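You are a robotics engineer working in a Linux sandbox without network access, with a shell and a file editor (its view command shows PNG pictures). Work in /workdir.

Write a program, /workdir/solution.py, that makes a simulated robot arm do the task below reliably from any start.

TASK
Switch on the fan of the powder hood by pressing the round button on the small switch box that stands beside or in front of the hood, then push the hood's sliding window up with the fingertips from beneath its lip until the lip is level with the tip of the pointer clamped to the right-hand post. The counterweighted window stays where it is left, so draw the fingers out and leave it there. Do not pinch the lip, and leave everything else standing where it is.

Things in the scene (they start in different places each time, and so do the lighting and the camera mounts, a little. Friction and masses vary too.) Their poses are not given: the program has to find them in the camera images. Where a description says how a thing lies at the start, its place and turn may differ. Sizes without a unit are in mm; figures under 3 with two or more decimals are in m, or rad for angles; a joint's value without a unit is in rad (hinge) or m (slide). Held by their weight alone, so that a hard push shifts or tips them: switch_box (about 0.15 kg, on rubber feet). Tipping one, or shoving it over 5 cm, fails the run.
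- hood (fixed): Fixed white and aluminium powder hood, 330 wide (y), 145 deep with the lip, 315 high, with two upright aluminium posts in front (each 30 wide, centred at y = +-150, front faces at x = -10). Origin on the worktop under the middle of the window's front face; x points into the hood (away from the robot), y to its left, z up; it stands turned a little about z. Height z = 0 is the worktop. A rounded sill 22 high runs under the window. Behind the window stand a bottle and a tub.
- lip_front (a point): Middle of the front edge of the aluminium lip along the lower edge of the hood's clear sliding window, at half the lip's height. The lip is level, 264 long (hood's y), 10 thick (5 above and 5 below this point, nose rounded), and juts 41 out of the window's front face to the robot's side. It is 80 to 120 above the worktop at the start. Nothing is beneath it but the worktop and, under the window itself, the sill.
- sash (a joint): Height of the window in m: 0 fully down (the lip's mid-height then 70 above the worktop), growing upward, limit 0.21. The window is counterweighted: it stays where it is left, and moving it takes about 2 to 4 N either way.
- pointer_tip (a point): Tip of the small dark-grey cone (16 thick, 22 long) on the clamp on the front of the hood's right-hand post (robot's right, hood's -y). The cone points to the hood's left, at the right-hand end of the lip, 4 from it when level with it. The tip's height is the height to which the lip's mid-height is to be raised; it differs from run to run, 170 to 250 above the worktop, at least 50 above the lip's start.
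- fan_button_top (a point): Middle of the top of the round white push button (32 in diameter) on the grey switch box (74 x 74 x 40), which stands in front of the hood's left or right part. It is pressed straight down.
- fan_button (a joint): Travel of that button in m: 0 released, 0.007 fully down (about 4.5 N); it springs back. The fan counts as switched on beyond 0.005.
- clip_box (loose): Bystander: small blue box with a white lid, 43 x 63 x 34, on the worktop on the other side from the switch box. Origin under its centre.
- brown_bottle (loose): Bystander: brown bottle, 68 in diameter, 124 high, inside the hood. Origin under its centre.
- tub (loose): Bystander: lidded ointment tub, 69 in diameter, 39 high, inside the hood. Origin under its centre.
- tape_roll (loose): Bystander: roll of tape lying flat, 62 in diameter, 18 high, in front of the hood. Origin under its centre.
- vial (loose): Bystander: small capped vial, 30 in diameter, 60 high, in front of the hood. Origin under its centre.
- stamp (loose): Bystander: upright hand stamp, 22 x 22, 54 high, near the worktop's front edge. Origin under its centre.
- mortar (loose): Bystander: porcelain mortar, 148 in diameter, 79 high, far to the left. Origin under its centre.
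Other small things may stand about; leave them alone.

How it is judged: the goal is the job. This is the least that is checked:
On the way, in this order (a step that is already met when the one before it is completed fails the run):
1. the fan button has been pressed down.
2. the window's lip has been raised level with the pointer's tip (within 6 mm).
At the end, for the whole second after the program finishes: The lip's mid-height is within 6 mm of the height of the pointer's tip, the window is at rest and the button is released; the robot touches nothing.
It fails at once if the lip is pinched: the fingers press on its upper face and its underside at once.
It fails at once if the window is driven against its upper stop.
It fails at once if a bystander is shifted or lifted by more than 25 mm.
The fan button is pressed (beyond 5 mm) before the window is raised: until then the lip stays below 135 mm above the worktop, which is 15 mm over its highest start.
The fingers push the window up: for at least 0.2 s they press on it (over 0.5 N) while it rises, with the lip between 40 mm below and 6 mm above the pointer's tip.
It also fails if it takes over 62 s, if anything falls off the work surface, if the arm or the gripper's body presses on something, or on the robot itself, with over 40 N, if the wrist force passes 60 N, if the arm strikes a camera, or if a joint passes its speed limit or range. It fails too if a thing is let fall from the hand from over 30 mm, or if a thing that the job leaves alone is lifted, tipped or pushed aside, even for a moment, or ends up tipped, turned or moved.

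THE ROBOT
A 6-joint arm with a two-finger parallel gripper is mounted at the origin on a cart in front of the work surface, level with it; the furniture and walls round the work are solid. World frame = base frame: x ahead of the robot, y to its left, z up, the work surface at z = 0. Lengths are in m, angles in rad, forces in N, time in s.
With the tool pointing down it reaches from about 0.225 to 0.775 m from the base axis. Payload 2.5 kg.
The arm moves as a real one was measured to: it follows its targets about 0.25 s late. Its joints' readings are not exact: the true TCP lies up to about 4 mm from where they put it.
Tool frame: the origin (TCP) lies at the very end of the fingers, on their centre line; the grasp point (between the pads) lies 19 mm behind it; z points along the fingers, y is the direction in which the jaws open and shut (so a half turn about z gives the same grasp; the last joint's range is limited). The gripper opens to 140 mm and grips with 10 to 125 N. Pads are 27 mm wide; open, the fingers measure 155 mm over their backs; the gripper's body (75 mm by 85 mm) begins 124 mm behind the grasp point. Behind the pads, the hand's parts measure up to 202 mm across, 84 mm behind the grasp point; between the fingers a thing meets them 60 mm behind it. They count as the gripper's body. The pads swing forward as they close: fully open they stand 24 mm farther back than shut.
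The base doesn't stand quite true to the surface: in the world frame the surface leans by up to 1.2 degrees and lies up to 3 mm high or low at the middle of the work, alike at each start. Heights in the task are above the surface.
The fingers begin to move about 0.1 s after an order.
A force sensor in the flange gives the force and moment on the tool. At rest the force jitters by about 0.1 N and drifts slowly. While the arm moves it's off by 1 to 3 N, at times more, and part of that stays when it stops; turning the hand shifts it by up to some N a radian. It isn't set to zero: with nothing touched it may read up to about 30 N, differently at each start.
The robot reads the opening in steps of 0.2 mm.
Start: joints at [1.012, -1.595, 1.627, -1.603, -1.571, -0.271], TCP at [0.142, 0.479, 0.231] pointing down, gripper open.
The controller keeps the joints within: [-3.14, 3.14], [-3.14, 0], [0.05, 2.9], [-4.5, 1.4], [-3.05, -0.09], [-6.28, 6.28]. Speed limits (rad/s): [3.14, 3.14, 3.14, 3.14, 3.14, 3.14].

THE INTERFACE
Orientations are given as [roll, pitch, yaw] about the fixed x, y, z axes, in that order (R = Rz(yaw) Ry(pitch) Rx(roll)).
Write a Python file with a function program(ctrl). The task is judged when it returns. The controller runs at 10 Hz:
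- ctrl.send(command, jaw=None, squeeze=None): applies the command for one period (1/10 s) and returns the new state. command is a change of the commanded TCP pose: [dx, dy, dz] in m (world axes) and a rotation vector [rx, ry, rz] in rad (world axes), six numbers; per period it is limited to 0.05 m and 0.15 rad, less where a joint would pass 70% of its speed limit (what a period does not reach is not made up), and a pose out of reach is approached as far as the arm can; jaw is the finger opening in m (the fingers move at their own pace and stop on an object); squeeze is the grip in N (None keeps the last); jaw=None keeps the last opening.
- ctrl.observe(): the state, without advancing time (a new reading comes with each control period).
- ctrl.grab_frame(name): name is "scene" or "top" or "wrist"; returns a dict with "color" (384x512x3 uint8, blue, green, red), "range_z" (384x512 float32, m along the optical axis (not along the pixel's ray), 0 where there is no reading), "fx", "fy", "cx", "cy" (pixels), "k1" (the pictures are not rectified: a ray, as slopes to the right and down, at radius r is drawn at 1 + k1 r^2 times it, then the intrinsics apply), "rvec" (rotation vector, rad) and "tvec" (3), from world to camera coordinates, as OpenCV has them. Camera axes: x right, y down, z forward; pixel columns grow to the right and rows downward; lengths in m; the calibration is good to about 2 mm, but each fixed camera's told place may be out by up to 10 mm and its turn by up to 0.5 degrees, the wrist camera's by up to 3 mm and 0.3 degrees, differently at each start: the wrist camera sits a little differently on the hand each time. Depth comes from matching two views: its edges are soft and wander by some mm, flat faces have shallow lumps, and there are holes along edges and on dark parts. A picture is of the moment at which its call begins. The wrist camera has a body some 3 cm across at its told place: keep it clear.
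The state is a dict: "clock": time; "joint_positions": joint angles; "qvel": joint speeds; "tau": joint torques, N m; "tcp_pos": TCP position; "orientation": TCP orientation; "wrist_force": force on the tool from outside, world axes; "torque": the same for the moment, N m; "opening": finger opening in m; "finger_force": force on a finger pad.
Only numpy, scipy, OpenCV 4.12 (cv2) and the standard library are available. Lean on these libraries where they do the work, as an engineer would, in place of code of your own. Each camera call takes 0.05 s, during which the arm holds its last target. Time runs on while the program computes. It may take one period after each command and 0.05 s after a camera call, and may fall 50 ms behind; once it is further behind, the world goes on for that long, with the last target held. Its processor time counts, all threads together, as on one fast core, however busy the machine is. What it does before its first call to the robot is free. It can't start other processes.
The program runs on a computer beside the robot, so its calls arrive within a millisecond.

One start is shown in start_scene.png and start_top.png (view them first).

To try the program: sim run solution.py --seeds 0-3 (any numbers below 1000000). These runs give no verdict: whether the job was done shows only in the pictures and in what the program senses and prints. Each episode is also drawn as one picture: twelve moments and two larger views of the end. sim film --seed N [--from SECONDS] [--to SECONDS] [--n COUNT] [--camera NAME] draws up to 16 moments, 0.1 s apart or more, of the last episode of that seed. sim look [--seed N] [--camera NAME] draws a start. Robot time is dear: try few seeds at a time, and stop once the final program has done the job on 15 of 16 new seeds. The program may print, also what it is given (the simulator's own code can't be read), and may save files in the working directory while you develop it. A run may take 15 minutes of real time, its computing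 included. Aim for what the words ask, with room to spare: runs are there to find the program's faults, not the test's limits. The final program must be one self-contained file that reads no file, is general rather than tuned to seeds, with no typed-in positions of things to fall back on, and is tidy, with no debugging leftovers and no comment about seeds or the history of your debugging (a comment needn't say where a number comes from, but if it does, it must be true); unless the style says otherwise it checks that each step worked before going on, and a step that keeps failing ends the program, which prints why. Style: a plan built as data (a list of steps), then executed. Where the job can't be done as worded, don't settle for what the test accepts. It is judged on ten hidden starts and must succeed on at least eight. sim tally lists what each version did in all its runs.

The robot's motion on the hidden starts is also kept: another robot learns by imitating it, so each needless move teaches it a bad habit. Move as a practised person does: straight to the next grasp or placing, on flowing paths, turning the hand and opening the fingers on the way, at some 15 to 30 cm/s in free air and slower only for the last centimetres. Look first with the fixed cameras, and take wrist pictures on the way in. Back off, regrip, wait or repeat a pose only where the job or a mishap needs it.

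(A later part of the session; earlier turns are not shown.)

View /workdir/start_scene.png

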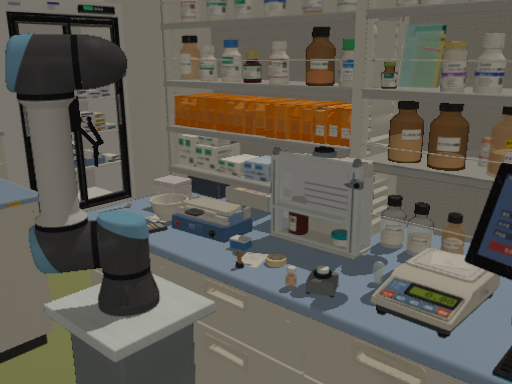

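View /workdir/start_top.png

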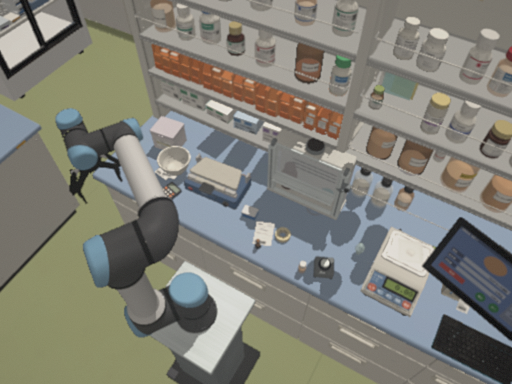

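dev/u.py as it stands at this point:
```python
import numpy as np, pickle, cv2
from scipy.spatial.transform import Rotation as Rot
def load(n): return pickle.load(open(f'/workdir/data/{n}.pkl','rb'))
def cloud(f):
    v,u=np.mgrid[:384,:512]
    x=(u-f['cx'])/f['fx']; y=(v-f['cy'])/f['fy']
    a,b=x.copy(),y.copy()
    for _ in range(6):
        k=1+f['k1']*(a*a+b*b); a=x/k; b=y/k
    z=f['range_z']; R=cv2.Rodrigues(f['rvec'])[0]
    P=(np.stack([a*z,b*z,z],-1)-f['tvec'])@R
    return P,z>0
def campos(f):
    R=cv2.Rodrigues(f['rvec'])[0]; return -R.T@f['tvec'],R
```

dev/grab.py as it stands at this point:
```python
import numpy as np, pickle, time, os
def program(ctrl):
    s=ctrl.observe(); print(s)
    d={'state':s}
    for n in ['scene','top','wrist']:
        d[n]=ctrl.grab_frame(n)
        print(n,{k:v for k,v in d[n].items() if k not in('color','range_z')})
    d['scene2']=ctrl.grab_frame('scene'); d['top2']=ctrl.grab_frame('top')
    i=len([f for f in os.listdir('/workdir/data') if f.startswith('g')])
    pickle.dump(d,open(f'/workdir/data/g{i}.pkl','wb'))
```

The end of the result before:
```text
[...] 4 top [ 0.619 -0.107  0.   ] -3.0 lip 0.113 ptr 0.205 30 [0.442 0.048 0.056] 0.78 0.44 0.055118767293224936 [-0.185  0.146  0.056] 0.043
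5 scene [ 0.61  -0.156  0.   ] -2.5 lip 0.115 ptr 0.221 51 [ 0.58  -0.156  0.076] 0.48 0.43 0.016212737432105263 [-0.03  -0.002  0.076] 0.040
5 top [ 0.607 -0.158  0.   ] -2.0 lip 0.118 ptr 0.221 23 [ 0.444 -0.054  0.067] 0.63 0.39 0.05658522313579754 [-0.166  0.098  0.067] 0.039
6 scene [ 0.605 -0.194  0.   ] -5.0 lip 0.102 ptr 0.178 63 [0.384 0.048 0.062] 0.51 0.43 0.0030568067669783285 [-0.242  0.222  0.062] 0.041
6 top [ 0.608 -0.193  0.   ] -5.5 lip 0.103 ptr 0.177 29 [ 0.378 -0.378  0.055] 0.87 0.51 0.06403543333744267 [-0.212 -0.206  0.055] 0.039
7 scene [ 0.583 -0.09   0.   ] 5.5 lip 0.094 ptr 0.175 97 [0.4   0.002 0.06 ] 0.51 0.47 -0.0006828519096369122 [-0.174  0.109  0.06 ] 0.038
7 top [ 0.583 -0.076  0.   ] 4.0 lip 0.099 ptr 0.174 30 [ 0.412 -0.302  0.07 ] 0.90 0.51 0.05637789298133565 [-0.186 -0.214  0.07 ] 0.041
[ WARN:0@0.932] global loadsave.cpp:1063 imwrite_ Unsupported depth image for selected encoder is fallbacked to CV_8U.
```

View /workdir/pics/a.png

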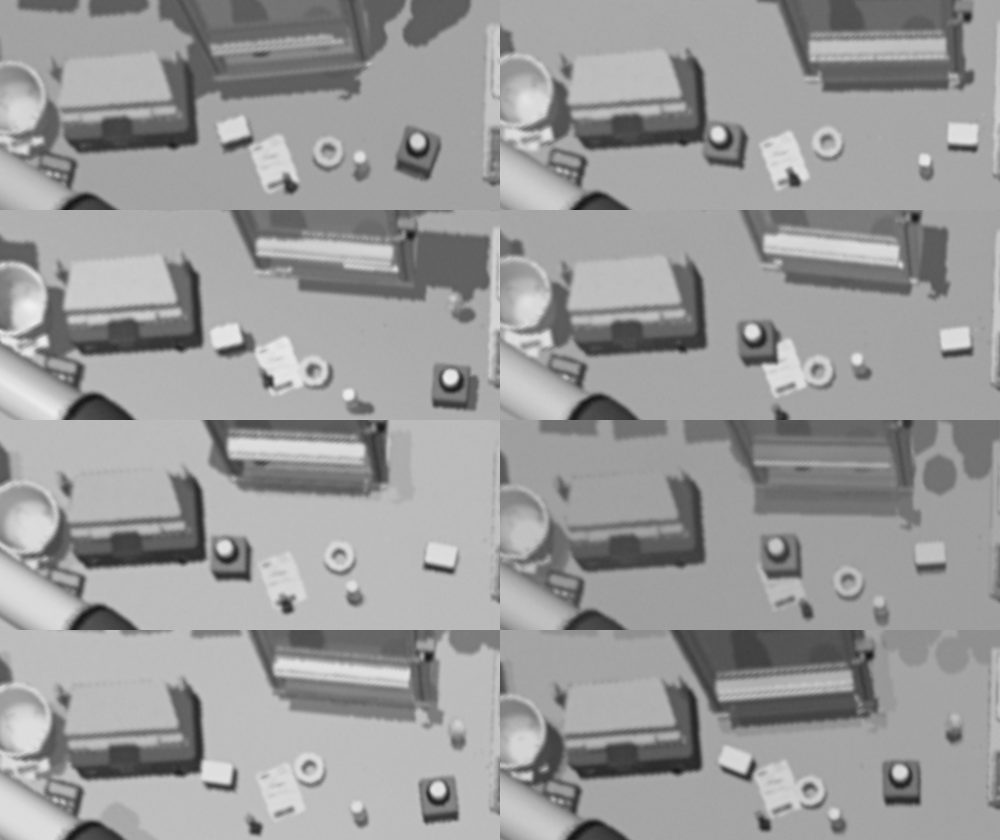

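```bash
cd /workdir; cat > dev/explore.py <<'E'
import sys,os,pickle; sys.path.insert(0,'/workdir/dev')
exec(open('/workdir/dev/coarse.py').read())
from scipy.spatial.transform import Slerp
from scipy.interpolate import BPoly
def hand(yaw,dip): return Rotation.from_euler('z',yaw)*Rotation.from_euler('y',dip-np.pi/2)*Rotation.from_euler('x',np.pi)
def program(ctrl):
    log={'s':[],'f':[]}
    s=ctrl.observe(); cur=[s['tcp_pos'].copy(),Rotation.from_euler('xyz',s['orientation'])]
    def send(p,R,tag):
        s=ctrl.send(np.r_[p-cur[0],(R*cur[1].inv()).as_rotvec()],jaw=0.0,squeeze=40); cur[:]=p,R
        log['s'].append((tag,p.copy(),s)); return s
    def snap(tag):
        s=ctrl.observe(); f=ctrl.grab_frame('wrist'); log['f'].append((tag,s,f)); return f
    def go(pts,R,T,tag,every=0):
        B=BPoly(np.array([cur[0]]+pts)[:,None],[0,1]); S=Slerp([0,1],Rotation.concatenate([cur[1],R])); n=int(T*10)
        for i in range(1,n+1):
            u=.5-.5*np.cos(np.pi*i/n); send(B(u),S(u),tag)
            if every and i%every==0: snap(tag)
    def hold(n,tag):
        for _ in range(n): s=send(*cur,tag)
        return s
    try:
        ft=ctrl.grab_frame('top'); fs=ctrl.grab_frame('scene'); log['top']=ft; log['scene']=fs
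        v=View(ft); a=survey_one(v); b=button(v,a)[0]; a2=survey_one(View(fs))
        yaw=(a['yaw']+a2['yaw'])/2; o=(a['o']+a2['o'])/2; lip=(a['lip']+a2['lip'])/2-.004; ptr=(a['ptr']+a2['ptr'])/2
        up=np.array([0,0,1.])
        go([np.array([.42,.3,.25]),np.r_[b[:2],.25],b+.06*up],hand(yaw,np.pi/2),3.5,'reach',4)
        hold(5,'h'); w=View(snap('over'))
        P=w.points(2); Q=P[(P[:,2]<.025)&(P[:,2]>-.02)&(P[:,0]>.3)]
        c,_=trimmed_fit(np.c_[Q[:,:2],np.ones(len(Q))],Q[:,2],(.008,.004,.003))
        K=P[(np.hypot(*(P[:,:2]-b[:2]).T)<.04)&(P[:,2]<b[2]+.025)]; top=np.percentile(K[:,2],95); K=K[K[:,2]>top-.004]; b2=K.mean(0)
        print('button',b,b2,c,b2[2]-c@[*b2[:2],1])
        go([b2+.01*up],cur[1],.8,'down'); f0=hold(5,'h')['wrist_force']
        for i in range(35):
            s=send(cur[0]-.0008*up,cur[1],'press')
            if s['wrist_force'][2]-f0[2]>7: break
        hold(5,'pressed'); snap('pressed')
        Rz=Rotation.from_euler('z',yaw); dip=np.radians(30); z0=c@[*o[:2],1]
        W=lambda x,y,z:o+Rz.apply([x,y,z+z0])
        go([cur[0]+.12*up,W(-.12,0,lip+.08),W(-.085,0,lip+.01)],hand(yaw,dip),2.8,'turn',4)
        hold(5,'h'); w=View(snap('front'))
        H=Rz.inv().apply(w.points(2)-o); H[:,2]-=z0
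        F=H[(abs(H[:,0])<.02)&(abs(H[:,1])<.1)&(H[:,2]>lip+.03)&(H[:,2]<.28)]; dx=np.median(F[:,0])
        L=H[(abs(H[:,0]-dx+.022)<.01)&(abs(H[:,1])<.1)&(abs(H[:,2]-lip)<.025)]; lip2=np.median(L[:,2])-.005
        print('hood',o,yaw,lip,ptr,dx,lip2,len(F),len(L))
        log['est']=(o,yaw,c,z0,lip2,ptr,dx)
        go([W(dx-.06,0,lip2-.04),W(dx-.028,0,lip2-.042)],cur[1],1.2,'under',4)
        hold(5,'h'); snap('under')
        go([cur[0]+.025*up],cur[1],1.6,'touch'); hold(3,'h'); snap('touch')
        go([W(dx-.028,0,ptr-.035)],cur[1],2.4,'lift',3); hold(6,'h'); snap('top');snap('top')
        go([W(dx-.1,0,ptr-.035)],cur[1],1.2,'out',3); hold(5,'h'); snap('end')
    finally:
        i=len([f for f in os.listdir('/workdir/data') if f.startswith('e')])
        pickle.dump(log,open(f'/workdir/data/e{i}.pkl','wb'))
E
sim run dev/explore.py --seeds 0-1; ls pics
```

```text
seed 0: ran (23.3 s)
  peaks (forces smoothed over 0.04 s; joint_speed as a share of its limit): {'wrist_N': 42.63, 'joint_speed': 0.37}
  printed:
    button [ 0.452      -0.006       0.06927502] [ 0.45244443 -0.00170963  0.06787017] [-0.0031315  -0.01609692  0.0056996 ] 0.0635598731769962
    hood [ 0.61591099 -0.17699168  0.        ] -0.11344640137963143 0.08998884570388047 0.2199119746964049 -0.0018684166914952082 0.09025948965498849 8482 607
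seed 1: ran (23.4 s)
  peaks (forces smoothed over 0.04 s; joint_speed as a share of its limit): {'wrist_N': 31.87, 'joint_speed': 0.41}
  printed:
    button [ 0.414      -0.336       0.06380067] [ 0.42247862 -0.34813925  0.07545247] [-0.00448943 -0.02002014  0.00756299] 0.06281637278368864
    hood [ 0.60729101 -0.08262065  0.        ] 0.10035643198967395 0.11011825528957245 0.23655577259328617 0.0021511738543621454 0.11153752292786814 8263 583
seed 0 drawn, picture: /workdir/pics/film_10_0.png
seed 1 drawn, picture: /workdir/pics/film_10_1.png
2 run
a.png
b.png
c.png
film_10_0.png
film_10_1.png
```

View /workdir/pics/film_10_0.png

```bash
cd /workdir; ls data; cat > dev/v5.py <<'E'
import sys; sys.path.insert(0,'dev')
from u import *
np.set_printoptions(precision=4,suppress=True,linewidth=160)
for n in sys.argv[1:]:
    L=load(n); print(n,L['est'])
    for tag,p,s in L['s']:
        if tag in('press','pressed','touch','lift','out') or (n=='e0' and tag in('h','down')): print(tag,'%.2f'%s['clock'],p[2].round(4),s['tcp_pos'],s['wrist_force'].round(1),round(s['finger_force'],1),round(s['opening'],4))
    ims=[]
    for tag,s,f in L['f']:
        im=f['color'].copy(); cv2.putText(im,f"{len(ims)} {tag} {s['clock']:.1f}",(5,20),0,.7,(0,0,255),2); ims.append(cv2.resize(im,(320,240),interpolation=cv2.INTER_AREA))
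    while len(ims)%6: ims.append(ims[0]*0)
    cv2.imwrite(f'pics/{n}.png',np.vstack([np.hstack(ims[i:i+6]) for i in range(0,len(ims),6)]))
E
python3 dev/v5.py e0; python3 dev/v5.py e1 | grep -E "press|touch"
```

View /workdir/pics/e0.png

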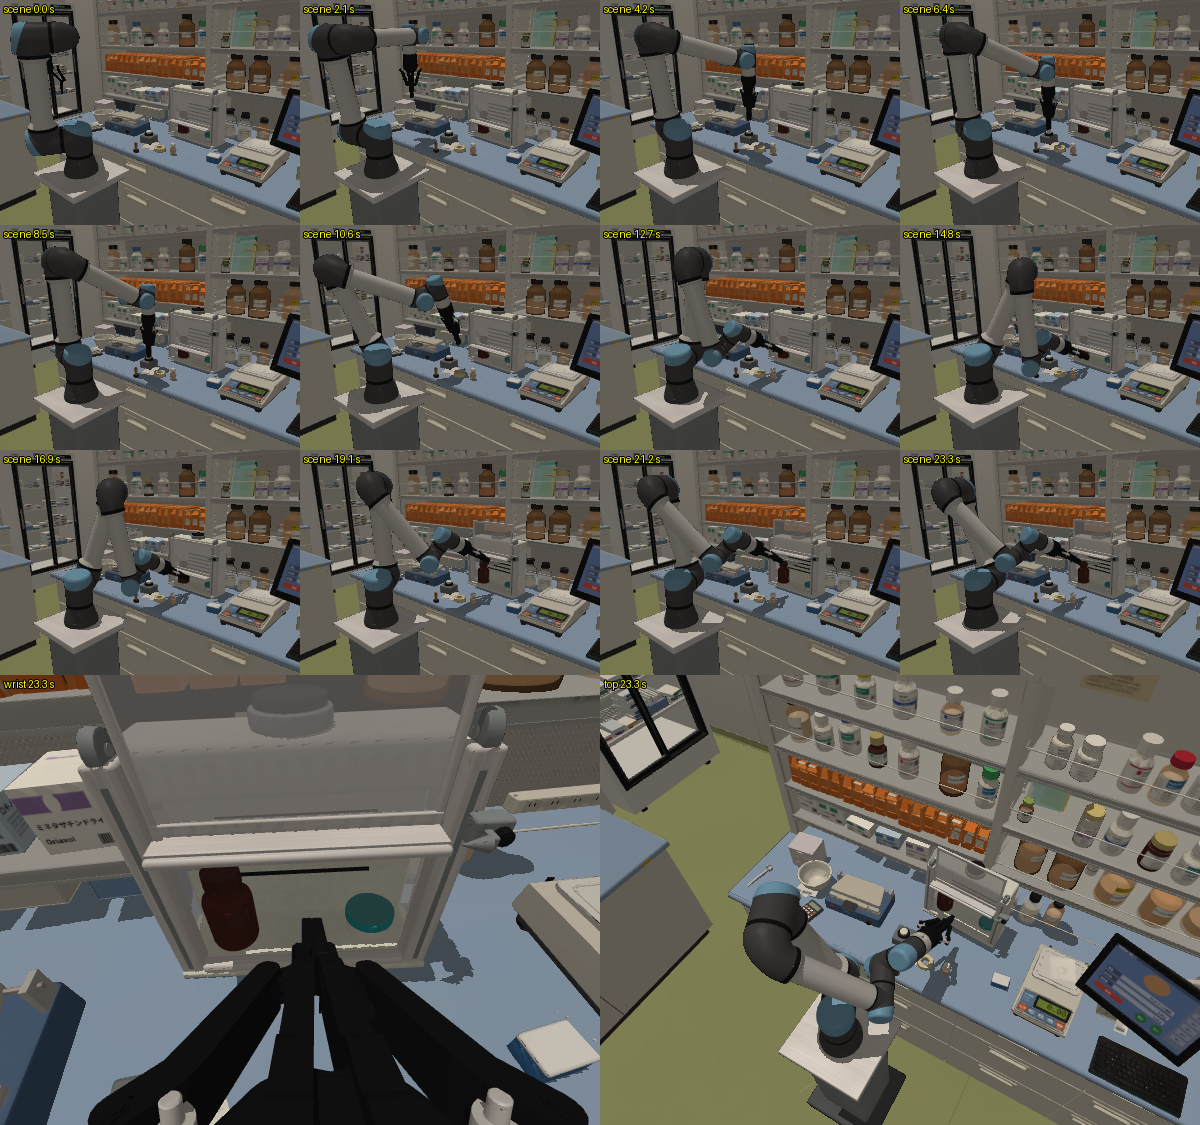

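```text
e0.pkl
e1.pkl
g0.pkl
g1.pkl
g2.pkl
g3.pkl
g4.pkl
g5.pkl
g6.pkl
g7.pkl
e0 (array([ 0.6159, -0.177 ,  0.    ]), np.float64(-0.11344640137963143), array([-0.0031, -0.0161,  0.0057]), np.float64(0.00661990003383895), np.float64(0.09025948965498849), np.float64(0.2199119746964049), np.float64(-0.0018684166914952082))
h 4.10 0.1293 [ 0.452  -0.0058  0.1318] [ 11.2   0.9 -14.8] 0.0 0.0
h 4.20 0.1293 [ 0.452  -0.0059  0.1305] [ 11.4   1.2 -14.4] 0.0 0.0
h 4.30 0.1293 [ 0.452  -0.0059  0.1298] [ 11.6   1.1 -14.6] 0.0 0.0
h 4.40 0.1293 [ 0.452  -0.006   0.1295] [ 11.    1.1 -14.6] 0.0 0.0
h 4.50 0.1293 [ 0.452  -0.006   0.1294] [ 11.6   1.  -14.7] 0.0 0.0
down 4.65 0.1273 [ 0.452  -0.006   0.1293] [ 11.6   1.2 -14.8] 0.0 0.0
down 4.75 0.1217 [ 0.4521 -0.0059  0.1286] [ 11.3   0.5 -14. ] 0.0 0.0
down 4.85 0.1134 [ 0.4521 -0.0058  0.1263] [ 11.4   0.3 -14.6] 0.0 0.0
down 4.95 0.1036 [ 0.4522 -0.0054  0.1216] [ 11.5   1.2 -14.5] 0.0 0.0
down 5.05 0.0937 [ 0.4523 -0.0048  0.1146] [ 11.2   0.6 -14.3] 0.0 0.0
down 5.15 0.0854 [ 0.4524 -0.0041  0.1063] [ 10.    0.4 -15.3] 0.0 0.0
down 5.25 0.0798 [ 0.4525 -0.0034  0.0976] [ 11.1  -0.5 -14.6] 0.0 0.0
down 5.35 0.0779 [ 0.4525 -0.0028  0.0899] [ 11.5   1.3 -14.2] 0.0 0.0
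h 5.45 0.0779 [ 0.4524 -0.0023  0.0843] [ 11.1   0.7 -14.6] 0.0 0.0
h 5.55 0.0779 [ 0.4524 -0.002   0.081 ] [ 11.4   0.8 -14.2] 0.0 0.0
h 5.65 0.0779 [ 0.4524 -0.0018  0.0793] [ 10.8   1.  -14.5] 0.0 0.0
h 5.75 0.0779 [ 0.4524 -0.0018  0.0785] [ 11.5   0.6 -14.9] 0.0 0.0
h 5.85 0.0779 [ 0.4524 -0.0017  0.0782] [ 11.4   0.8 -14.8] 0.0 0.0
press 5.95 0.0771 [ 0.4524 -0.0017  0.078 ] [ 11.6   0.7 -14.7] 0.0 0.0
press 6.05 0.0763 [ 0.4525 -0.0017  0.0777] [ 11.2   0.7 -14.5] 0.0 0.0
press 6.15 0.0755 [ 0.4525 -0.0017  0.0772] [ 11.6   0.9 -14.9] 0.0 0.0
press 6.25 0.0747 [ 0.4525 -0.0017  0.0765] [ 11.2   0.9 -14.7] 0.0 0.0
press 6.35 0.0739 [ 0.4524 -0.0017  0.0757] [ 11.5   1.1 -14.4] 0.0 0.0
press 6.45 0.0731 [ 0.4524 -0.0017  0.075 ] [ 11.3   1.1 -14.7] 0.0 0.0
press 6.55 0.0723 [ 0.4524 -0.0017  0.0742] [ 11.2   0.7 -14.6] 0.0 0.0
press 6.65 0.0715 [ 0.4524 -0.0017  0.0734] [ 11.4   0.9 -14.8] 0.0 0.0
press 6.75 0.0707 [ 0.4524 -0.0017  0.0726] [ 11.5   1.3 -14.2] 0.0 0.0
press 6.85 0.0699 [ 0.4525 -0.0017  0.0718] [ 11.6   1.  -14.4] 0.0 0.0
press 6.95 0.0691 [ 0.4524 -0.0017  0.071 ] [ 11.    1.3 -14.3] 0.0 0.0
press 7.05 0.0683 [ 0.4524 -0.0017  0.0702] [ 11.2   0.7 -14.5] 0.0 0.0
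press 7.15 0.0675 [ 0.4524 -0.0017  0.0694] [ 11.    1.2 -14.6] 0.0 0.0
press 7.25 0.0667 [ 0.4524 -0.0017  0.0686] [ 11.1   1.1 -15.1] 0.0 0.0
press 7.35 0.0659 [ 0.4524 -0.0017  0.0678] [ 11.6   1.3 -14.3] 0.0 0.0
press 7.45 0.0651 [ 0.4524 -0.0017  0.067 ] [ 11.6   0.8 -14.6] 0.0 0.0
press 7.55 0.0643 [ 0.4525 -0.0017  0.0663] [ 11.1   1.1 -13.1] 0.7 0.0
press 7.65 0.0635 [ 0.4525 -0.0017  0.0655] [ 10.9   0.8 -12.9] 0.9 0.0
press 7.75 0.0627 [ 0.4525 -0.0017  0.0647] [ 10.6   1.2 -12.9] 1.0 0.0
press 7.85 0.0619 [ 0.4525 -0.0018  0.0639] [ 10.7   0.9 -12.4] 1.2 0.0
press 7.95 0.0611 [ 0.4525 -0.0018  0.0631] [ 10.6   1.1 -11.9] 1.4 0.0
press 8.05 0.0603 [ 0.4525 -0.0018  0.0623] [ 10.5   1.3 -11.8] 1.6 0.0
press 8.15 0.0595 [ 0.4525 -0.0018  0.0615] [ 10.1   1.1 -11. ] 1.7 0.0
press 8.25 0.0587 [ 0.4525 -0.0018  0.0608] [  9.9   0.4 -10.3] 1.9 0.0
press 8.35 0.0579 [ 0.4525 -0.0018  0.06  ] [ 9.4  0.2 -9.7] 2.1 0.0
press 8.45 0.0571 [ 0.4526 -0.0019  0.0593] [ 6.3  1.3 -0.4] 6.8 0.0
pressed 8.55 0.0571 [ 0.4527 -0.002   0.059 ] [ 1.   2.4 11.1] 12.8 0.0
pressed 8.65 0.0571 [ 0.4528 -0.002   0.0588] [-1.9  2.7 18.4] 16.5 0.0
pressed 8.75 0.0571 [ 0.4528 -0.002   0.0588] [-3.7  3.4 22. ] 18.3 0.0
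pressed 8.85 0.0571 [ 0.4529 -0.002   0.0587] [-4.2  3.6 23.7] 19.1 0.0
pressed 8.95 0.0571 [ 0.4529 -0.002   0.0587] [-5.   3.9 24.8] 19.5 0.0
h 12.25 0.1066 [ 0.5307 -0.1674  0.108 ] [ 7.8  1.8 -7.4] 0.0 -0.0
h 12.35 0.1066 [ 0.5311 -0.1674  0.1072] [ 7.8  1.7 -7.4] 0.0 -0.0
h 12.45 0.1066 [ 0.5313 -0.1674  0.1069] [ 7.3  1.4 -7. ] 0.0 -0.0
h 12.55 0.1066 [ 0.5314 -0.1674  0.1067] [ 7.7  1.5 -6.9] 0.0 -0.0
h 12.65 0.1066 [ 0.5314 -0.1674  0.1067] [ 7.9  1.6 -6.9] 0.0 0.0
h 14.15 0.0549 [ 0.5836 -0.1733  0.0555] [ 7.4  2.1 -7.5] 0.0 -0.0
h 14.25 0.0549 [ 0.585  -0.1735  0.0552] [ 7.4  1.4 -7.2] 0.0 0.0
h 14.35 0.0549 [ 0.5856 -0.1735  0.055 ] [ 7.4  1.2 -7.3] 0.0 0.0
h 14.45 0.0549 [ 0.586  -0.1736  0.0549] [ 7.2  1.2 -7.4] 0.0 -0.0
h 14.55 0.0549 [ 0.5861 -0.1736  0.0549] [ 7.2  1.3 -7.3] 0.0 0.0
touch 14.70 0.0551 [ 0.5862 -0.1736  0.0549] [ 7.5  1.  -7.1] 0.0 -0.0
touch 14.80 0.0558 [ 0.5862 -0.1736  0.055 ] [ 7.2  1.  -7.6] 0.0 0.0
touch 14.90 0.057 [ 0.5862 -0.1736  0.0553] [ 7.2  1.  -7.5] 0.0 -0.0
touch 15.00 0.0585 [ 0.5862 -0.1736  0.0559] [ 7.3  1.1 -7.9] 0.0 -0.0
touch 15.10 0.0604 [ 0.5862 -0.1736  0.0569] [ 7.8  1.6 -7.5] 0.0 0.0
touch 15.20 0.0626 [ 0.5862 -0.1736  0.0583] [ 7.4  0.8 -7.7] 0.0 0.0
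touch 15.30 0.0649 [ 0.5862 -0.1736  0.06  ] [ 7.9  1.  -8.1] 0.0 0.0
touch 15.40 0.0674 [ 0.5862 -0.1736  0.062 ] [ 7.7  1.  -8. ] 0.0 0.0
touch 15.50 0.0698 [ 0.5862 -0.1736  0.0642] [ 7.9  0.8 -8. ] 0.0 0.0
touch 15.60 0.0722 [ 0.5863 -0.1736  0.0665] [ 8.1  0.4 -7.8] 0.0 -0.0
touch 15.70 0.0743 [ 0.5863 -0.1736  0.0689] [ 8.2  1.4 -7.8] 0.0 0.0
touch 15.80 0.0762 [ 0.5863 -0.1736  0.0712] [ 8.   1.7 -8.3] 0.0 -0.0
touch 15.90 0.0778 [ 0.5862 -0.1736  0.073 ] [  8.6   1.4 -10.9] 1.0 0.0
touch 16.00 0.0789 [ 0.5862 -0.1736  0.0749] [  8.6   1.7 -10.3] 0.9 0.0
touch 16.10 0.0796 [ 0.5861 -0.1736  0.0765] [  9.1   1.8 -10.3] 0.9 0.0
touch 16.20 0.0799 [ 0.5862 -0.1735  0.0778] [  8.6   1.4 -10.8] 0.9 0.0
h 16.30 0.0799 [ 0.5862 -0.1735  0.0787] [  8.8   1.3 -10.6] 0.9 0.0
h 16.40 0.0799 [ 0.5862 -0.1735  0.0791] [  8.1   1.4 -10.4] 0.9 0.0
h 16.50 0.0799 [ 0.5862 -0.1735  0.0794] [  8.4   1.8 -10.6] 0.9 0.0
lift 16.65 0.0804 [ 0.5861 -0.1735  0.0795] [  8.4   1.7 -10.4] 0.9 0.0
lift 16.75 0.0818 [ 0.5861 -0.1735  0.0797] [  8.3   2.  -10.6] 0.9 0.0
lift 16.85 0.0841 [ 0.5861 -0.1735  0.0803] [  8.5   1.9 -10.5] 0.9 0.0
lift 17.00 0.0874 [ 0.5861 -0.1735  0.0822] [  8.6   1.4 -10.6] 1.0 0.0
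lift 17.10 0.0914 [ 0.5861 -0.1735  0.084 ] [  9.    2.2 -10.4] 1.0 0.0
lift 17.20 0.0962 [ 0.5861 -0.1735  0.0867] [  8.7   1.8 -11. ] 1.1 0.0
lift 17.35 0.1017 [ 0.5862 -0.1734  0.0918] [  8.4   2.3 -11.2] 1.1 0.0
lift 17.45 0.1078 [ 0.5862 -0.1734  0.0955] [  7.7   2.4 -11.2] 1.2 0.0
lift 17.55 0.1143 [ 0.5862 -0.1734  0.1002] [  8.    3.6 -12. ] 1.3 0.0
lift 17.70 0.1213 [ 0.5862 -0.1733  0.108 ] [  6.9   3.9 -11. ] 1.4 0.0
lift 17.80 0.1284 [ 0.5862 -0.1733  0.1131] [  7.5   4.3 -10.6] 1.4 0.0
lift 17.90 0.1357 [ 0.5862 -0.1733  0.119 ] [  7.1   4.9 -11.4] 1.6 0.0
lift 18.05 0.143 [ 0.5863 -0.1732  0.1283] [  6.7   4.5 -10.5] 1.7 0.0
lift 18.15 0.1502 [ 0.5862 -0.1733  0.134 ] [  6.6   4.3 -11.4] 1.6 0.0
lift 18.25 0.1571 [ 0.5863 -0.1732  0.1403] [  5.6   4.  -11.4] 1.7 0.0
lift 18.40 0.1636 [ 0.5863 -0.1733  0.1497] [  6.7   4.6 -10.8] 1.7 0.0
lift 18.50 0.1697 [ 0.5862 -0.1733  0.1552] [  6.5   4.  -10.9] 1.6 0.0
lift 18.60 0.1752 [ 0.5862 -0.1733  0.1609] [  5.8   4.9 -10.9] 1.7 0.0
lift 18.75 0.18 [ 0.5862 -0.1732  0.1689] [  6.5   4.3 -10.8] 1.7 0.0
lift 18.85 0.1841 [ 0.5862 -0.1732  0.1733] [  6.8   4.4 -11.1] 1.6 0.0
lift 18.95 0.1873 [ 0.5862 -0.1732  0.1776] [  7.2   4.5 -11.3] 1.6 0.0
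lift 19.10 0.1896 [ 0.5862 -0.1732  0.183 ] [  7.1   4.2 -10.7] 1.6 0.0
lift 19.20 0.1911 [ 0.5862 -0.1732  0.1857] [  6.9   4.1 -10.5] 1.5 0.0
lift 19.30 0.1915 [ 0.5862 -0.1732  0.1878] [  6.4   4.2 -10.8] 1.5 0.0
h 19.45 0.1915 [ 0.5862 -0.1732  0.1899] [  6.6   4.2 -10.7] 1.5 0.0
h 19.55 0.1915 [ 0.5862 -0.1732  0.1905] [  7.1   4.  -11.2] 1.4 0.0
h 19.65 0.1915 [ 0.5862 -0.1732  0.1908] [  7.3   4.2 -10.7] 1.4 0.0
h 19.75 0.1915 [ 0.5862 -0.1732  0.1909] [  7.3   4.  -10.8] 1.4 0.0
h 19.85 0.1915 [ 0.5862 -0.1732  0.191 ] [  7.3   4.1 -10.7] 1.4 0.0
h 19.95 0.1915 [ 0.5862 -0.1732  0.191 ] [  7.2   4.  -10.5] 1.4 0.0
out 20.15 0.1915 [ 0.5861 -0.1733  0.1911] [  8.1   3.7 -10.5] 1.3 0.0
out 20.25 0.1915 [ 0.5857 -0.1734  0.1911] [ 8.6  1.9 -9.8] 0.7 0.0
out 20.35 0.1915 [ 0.5842 -0.1733  0.1914] [ 8.3  1.3 -7.9] 0.0 0.0
out 20.50 0.1915 [ 0.5797 -0.1729  0.1915] [ 8.8  1.  -7.9] 0.0 0.0
out 20.60 0.1915 [ 0.5753 -0.1724  0.1916] [ 9.4  1.2 -7.6] 0.0 0.0
out 20.70 0.1915 [ 0.5692 -0.1718  0.1916] [ 9.   1.4 -8.2] 0.0 0.0
out 20.85 0.1915 [ 0.5585 -0.1706  0.1917] [ 8.4  0.8 -6.9] 0.0 0.0
out 20.95 0.1915 [ 0.5514 -0.1699  0.1917] [ 8.1  1.2 -7.4] 0.0 0.0
out 21.05 0.1915 [ 0.5436 -0.169   0.1917] [ 7.9  1.1 -7.5] 0.0 0.0
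out 21.20 0.1915 [ 0.5327 -0.1678  0.1917] [ 8.3  1.3 -6.9] 0.0 0.0
out 21.30 0.1915 [ 0.527  -0.1671  0.1917] [ 7.9  2.3 -7.9] 0.0 0.0
out 21.40 0.1915 [ 0.5222 -0.1665  0.1917] [ 8.4  1.9 -7.4] 0.0 0.0
h 21.55 0.1915 [ 0.5175 -0.1659  0.1917] [ 7.6  1.9 -7.7] 0.0 0.0
h 21.65 0.1915 [ 0.516  -0.1657  0.1916] [ 8.4  1.9 -7.8] 0.0 0.0
h 21.75 0.1915 [ 0.5153 -0.1656  0.1916] [ 8.4  2.1 -8. ] 0.0 0.0
h 21.85 0.1915 [ 0.515  -0.1655  0.1916] [ 8.8  1.4 -7.5] 0.0 0.0
h 21.95 0.1915 [ 0.5148 -0.1655  0.1916] [ 8.3  1.3 -7.7] 0.0 0.0
press 5.95 0.0847 [ 0.4222 -0.3469  0.0856] [-5.3 -8.5 -3.6] 0.0 0.0
press 6.05 0.0839 [ 0.4222 -0.347   0.0853] [-5.  -8.5 -3.2] 0.0 0.0
press 6.15 0.0831 [ 0.4222 -0.347   0.0848] [-5.1 -8.6 -3.3] 0.0 0.0
press 6.25 0.0823 [ 0.4222 -0.347   0.0841] [-5.2 -8.3 -3.1] 0.0 0.0
press 6.35 0.0815 [ 0.4222 -0.347   0.0834] [-5.3 -8.9 -3.8] 0.0 0.0
press 6.45 0.0807 [ 0.4222 -0.347   0.0826] [-5.1 -8.7 -3.5] 0.0 0.0
press 6.55 0.0799 [ 0.4222 -0.347   0.0818] [-4.7 -8.4 -3.3] 0.0 0.0
press 6.65 0.0791 [ 0.4222 -0.347   0.081 ] [-4.8 -8.6 -3.4] 0.0 0.0
press 6.75 0.0783 [ 0.4222 -0.347   0.0802] [-4.6 -8.5 -3.3] 0.0 0.0
press 6.85 0.0775 [ 0.4222 -0.347   0.0794] [-4.7 -8.4 -3.4] 0.0 0.0
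press 6.95 0.0767 [ 0.4222 -0.347   0.0786] [-4.7 -8.3 -3.5] 0.0 0.0
press 7.05 0.0759 [ 0.4222 -0.347   0.0778] [-4.2 -8.9 -3.7] 0.0 0.0
press 7.15 0.0751 [ 0.4222 -0.347   0.077 ] [-4.6 -8.6 -3.1] 0.0 0.0
press 7.25 0.0743 [ 0.4222 -0.347   0.0762] [-5.  -8.9 -3.4] 0.0 0.0
press 7.35 0.0735 [ 0.4222 -0.347   0.0754] [-5.1 -9.3 -3.4] 0.0 0.0
press 7.45 0.0727 [ 0.4222 -0.347   0.0746] [-4.6 -8.9 -3.2] 0.0 0.0
press 7.55 0.0719 [ 0.4222 -0.347   0.0738] [-5.  -9.  -3.3] 0.0 0.0
press 7.65 0.0711 [ 0.4222 -0.347   0.0731] [-5.1 -8.7 -2. ] 0.7 -0.0
press 7.75 0.0703 [ 0.4222 -0.347   0.0723] [-5.1 -9.1 -1.1] 0.9 -0.0
press 7.85 0.0695 [ 0.4222 -0.3471  0.0716] [-5.4 -8.2 -1.1] 1.0 -0.0
press 7.95 0.0687 [ 0.4222 -0.3471  0.0708] [-5.  -8.6 -0.8] 1.2 -0.0
press 8.05 0.0679 [ 0.4222 -0.3471  0.07  ] [-5.4 -8.1 -0.5] 1.4 -0.0
press 8.15 0.0671 [ 0.4222 -0.3471  0.0692] [-5.3 -8.4  0.2] 1.5 -0.0
press 8.25 0.0663 [ 0.4222 -0.3471  0.0685] [-5.7 -8.4  0.1] 1.7 -0.0
press 8.35 0.0655 [ 0.4222 -0.3471  0.0677] [-5.8 -8.5  0.6] 1.9 -0.0
press 8.45 0.0647 [ 0.4222 -0.3472  0.0669] [-5.6 -8.1  0.6] 2.1 -0.0
press 8.55 0.0639 [ 0.4223 -0.3472  0.0662] [-7.1 -6.8  7. ] 5.0 -0.0
pressed 8.65 0.0639 [ 0.4223 -0.3474  0.066 ] [-10.   -3.8  16. ] 9.7 -0.0
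pressed 8.75 0.0639 [ 0.4224 -0.3474  0.0658] [-11.5  -2.   21.8] 12.5 -0.0
pressed 8.85 0.0639 [ 0.4224 -0.3475  0.0657] [-12.4  -0.8  24.2] 13.8 -0.0
pressed 8.95 0.0639 [ 0.4224 -0.3475  0.0657] [-12.9  -0.5  25.6] 14.5 -0.0
pressed 9.05 0.0639 [ 0.4224 -0.3475  0.0657] [-13.2  -0.3  26.2] 14.7 -0.0
touch 14.80 0.0763 [ 0.5813 -0.0841  0.0761] [-7.4 -8.7 -8.9] 0.0 0.0
touch 14.90 0.077 [ 0.5813 -0.084   0.0762] [-7.3 -8.7 -8.9] 0.0 0.0
touch 15.00 0.0781 [ 0.5813 -0.084   0.0765] [-7.  -9.2 -8.8] 0.0 0.0
touch 15.10 0.0797 [ 0.5813 -0.0841  0.0771] [-7.1 -9.7 -8.7] 0.0 0.0
touch 15.20 0.0816 [ 0.5813 -0.084   0.0781] [-6.8 -9.4 -9.3] 0.0 0.0
touch 15.30 0.0837 [ 0.5813 -0.0841  0.0795] [-7.3 -8.8 -9.6] 0.0 0.0
touch 15.40 0.0861 [ 0.5813 -0.0841  0.0812] [-6.3 -9.  -9.2] 0.0 0.0
touch 15.50 0.0885 [ 0.5813 -0.0841  0.0832] [-6.4 -9.3 -9.4] 0.0 0.0
touch 15.60 0.091 [ 0.5813 -0.0841  0.0854] [-6.9 -9.4 -9.5] 0.0 0.0
touch 15.70 0.0933 [ 0.5813 -0.0841  0.0877] [-6.9 -9.6 -9.7] 0.0 0.0
touch 15.80 0.0955 [ 0.5813 -0.0841  0.09  ] [-6.6 -8.9 -9.8] 0.0 0.0
touch 15.90 0.0974 [ 0.5813 -0.0841  0.0923] [ -6.2  -8.9 -11.2] 0.9 0.0
touch 16.00 0.0989 [ 0.5812 -0.0841  0.0942] [ -6.3  -9.3 -11.8] 1.0 0.0
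touch 16.10 0.1001 [ 0.5812 -0.084   0.0961] [ -6.3  -9.1 -11.5] 1.0 0.0
touch 16.20 0.1008 [ 0.5812 -0.084   0.0978] [ -6.7  -8.7 -11.7] 0.9 0.0
touch 16.30 0.101 [ 0.5812 -0.084   0.099 ] [ -6.3  -8.2 -11.7] 1.0 0.0
```

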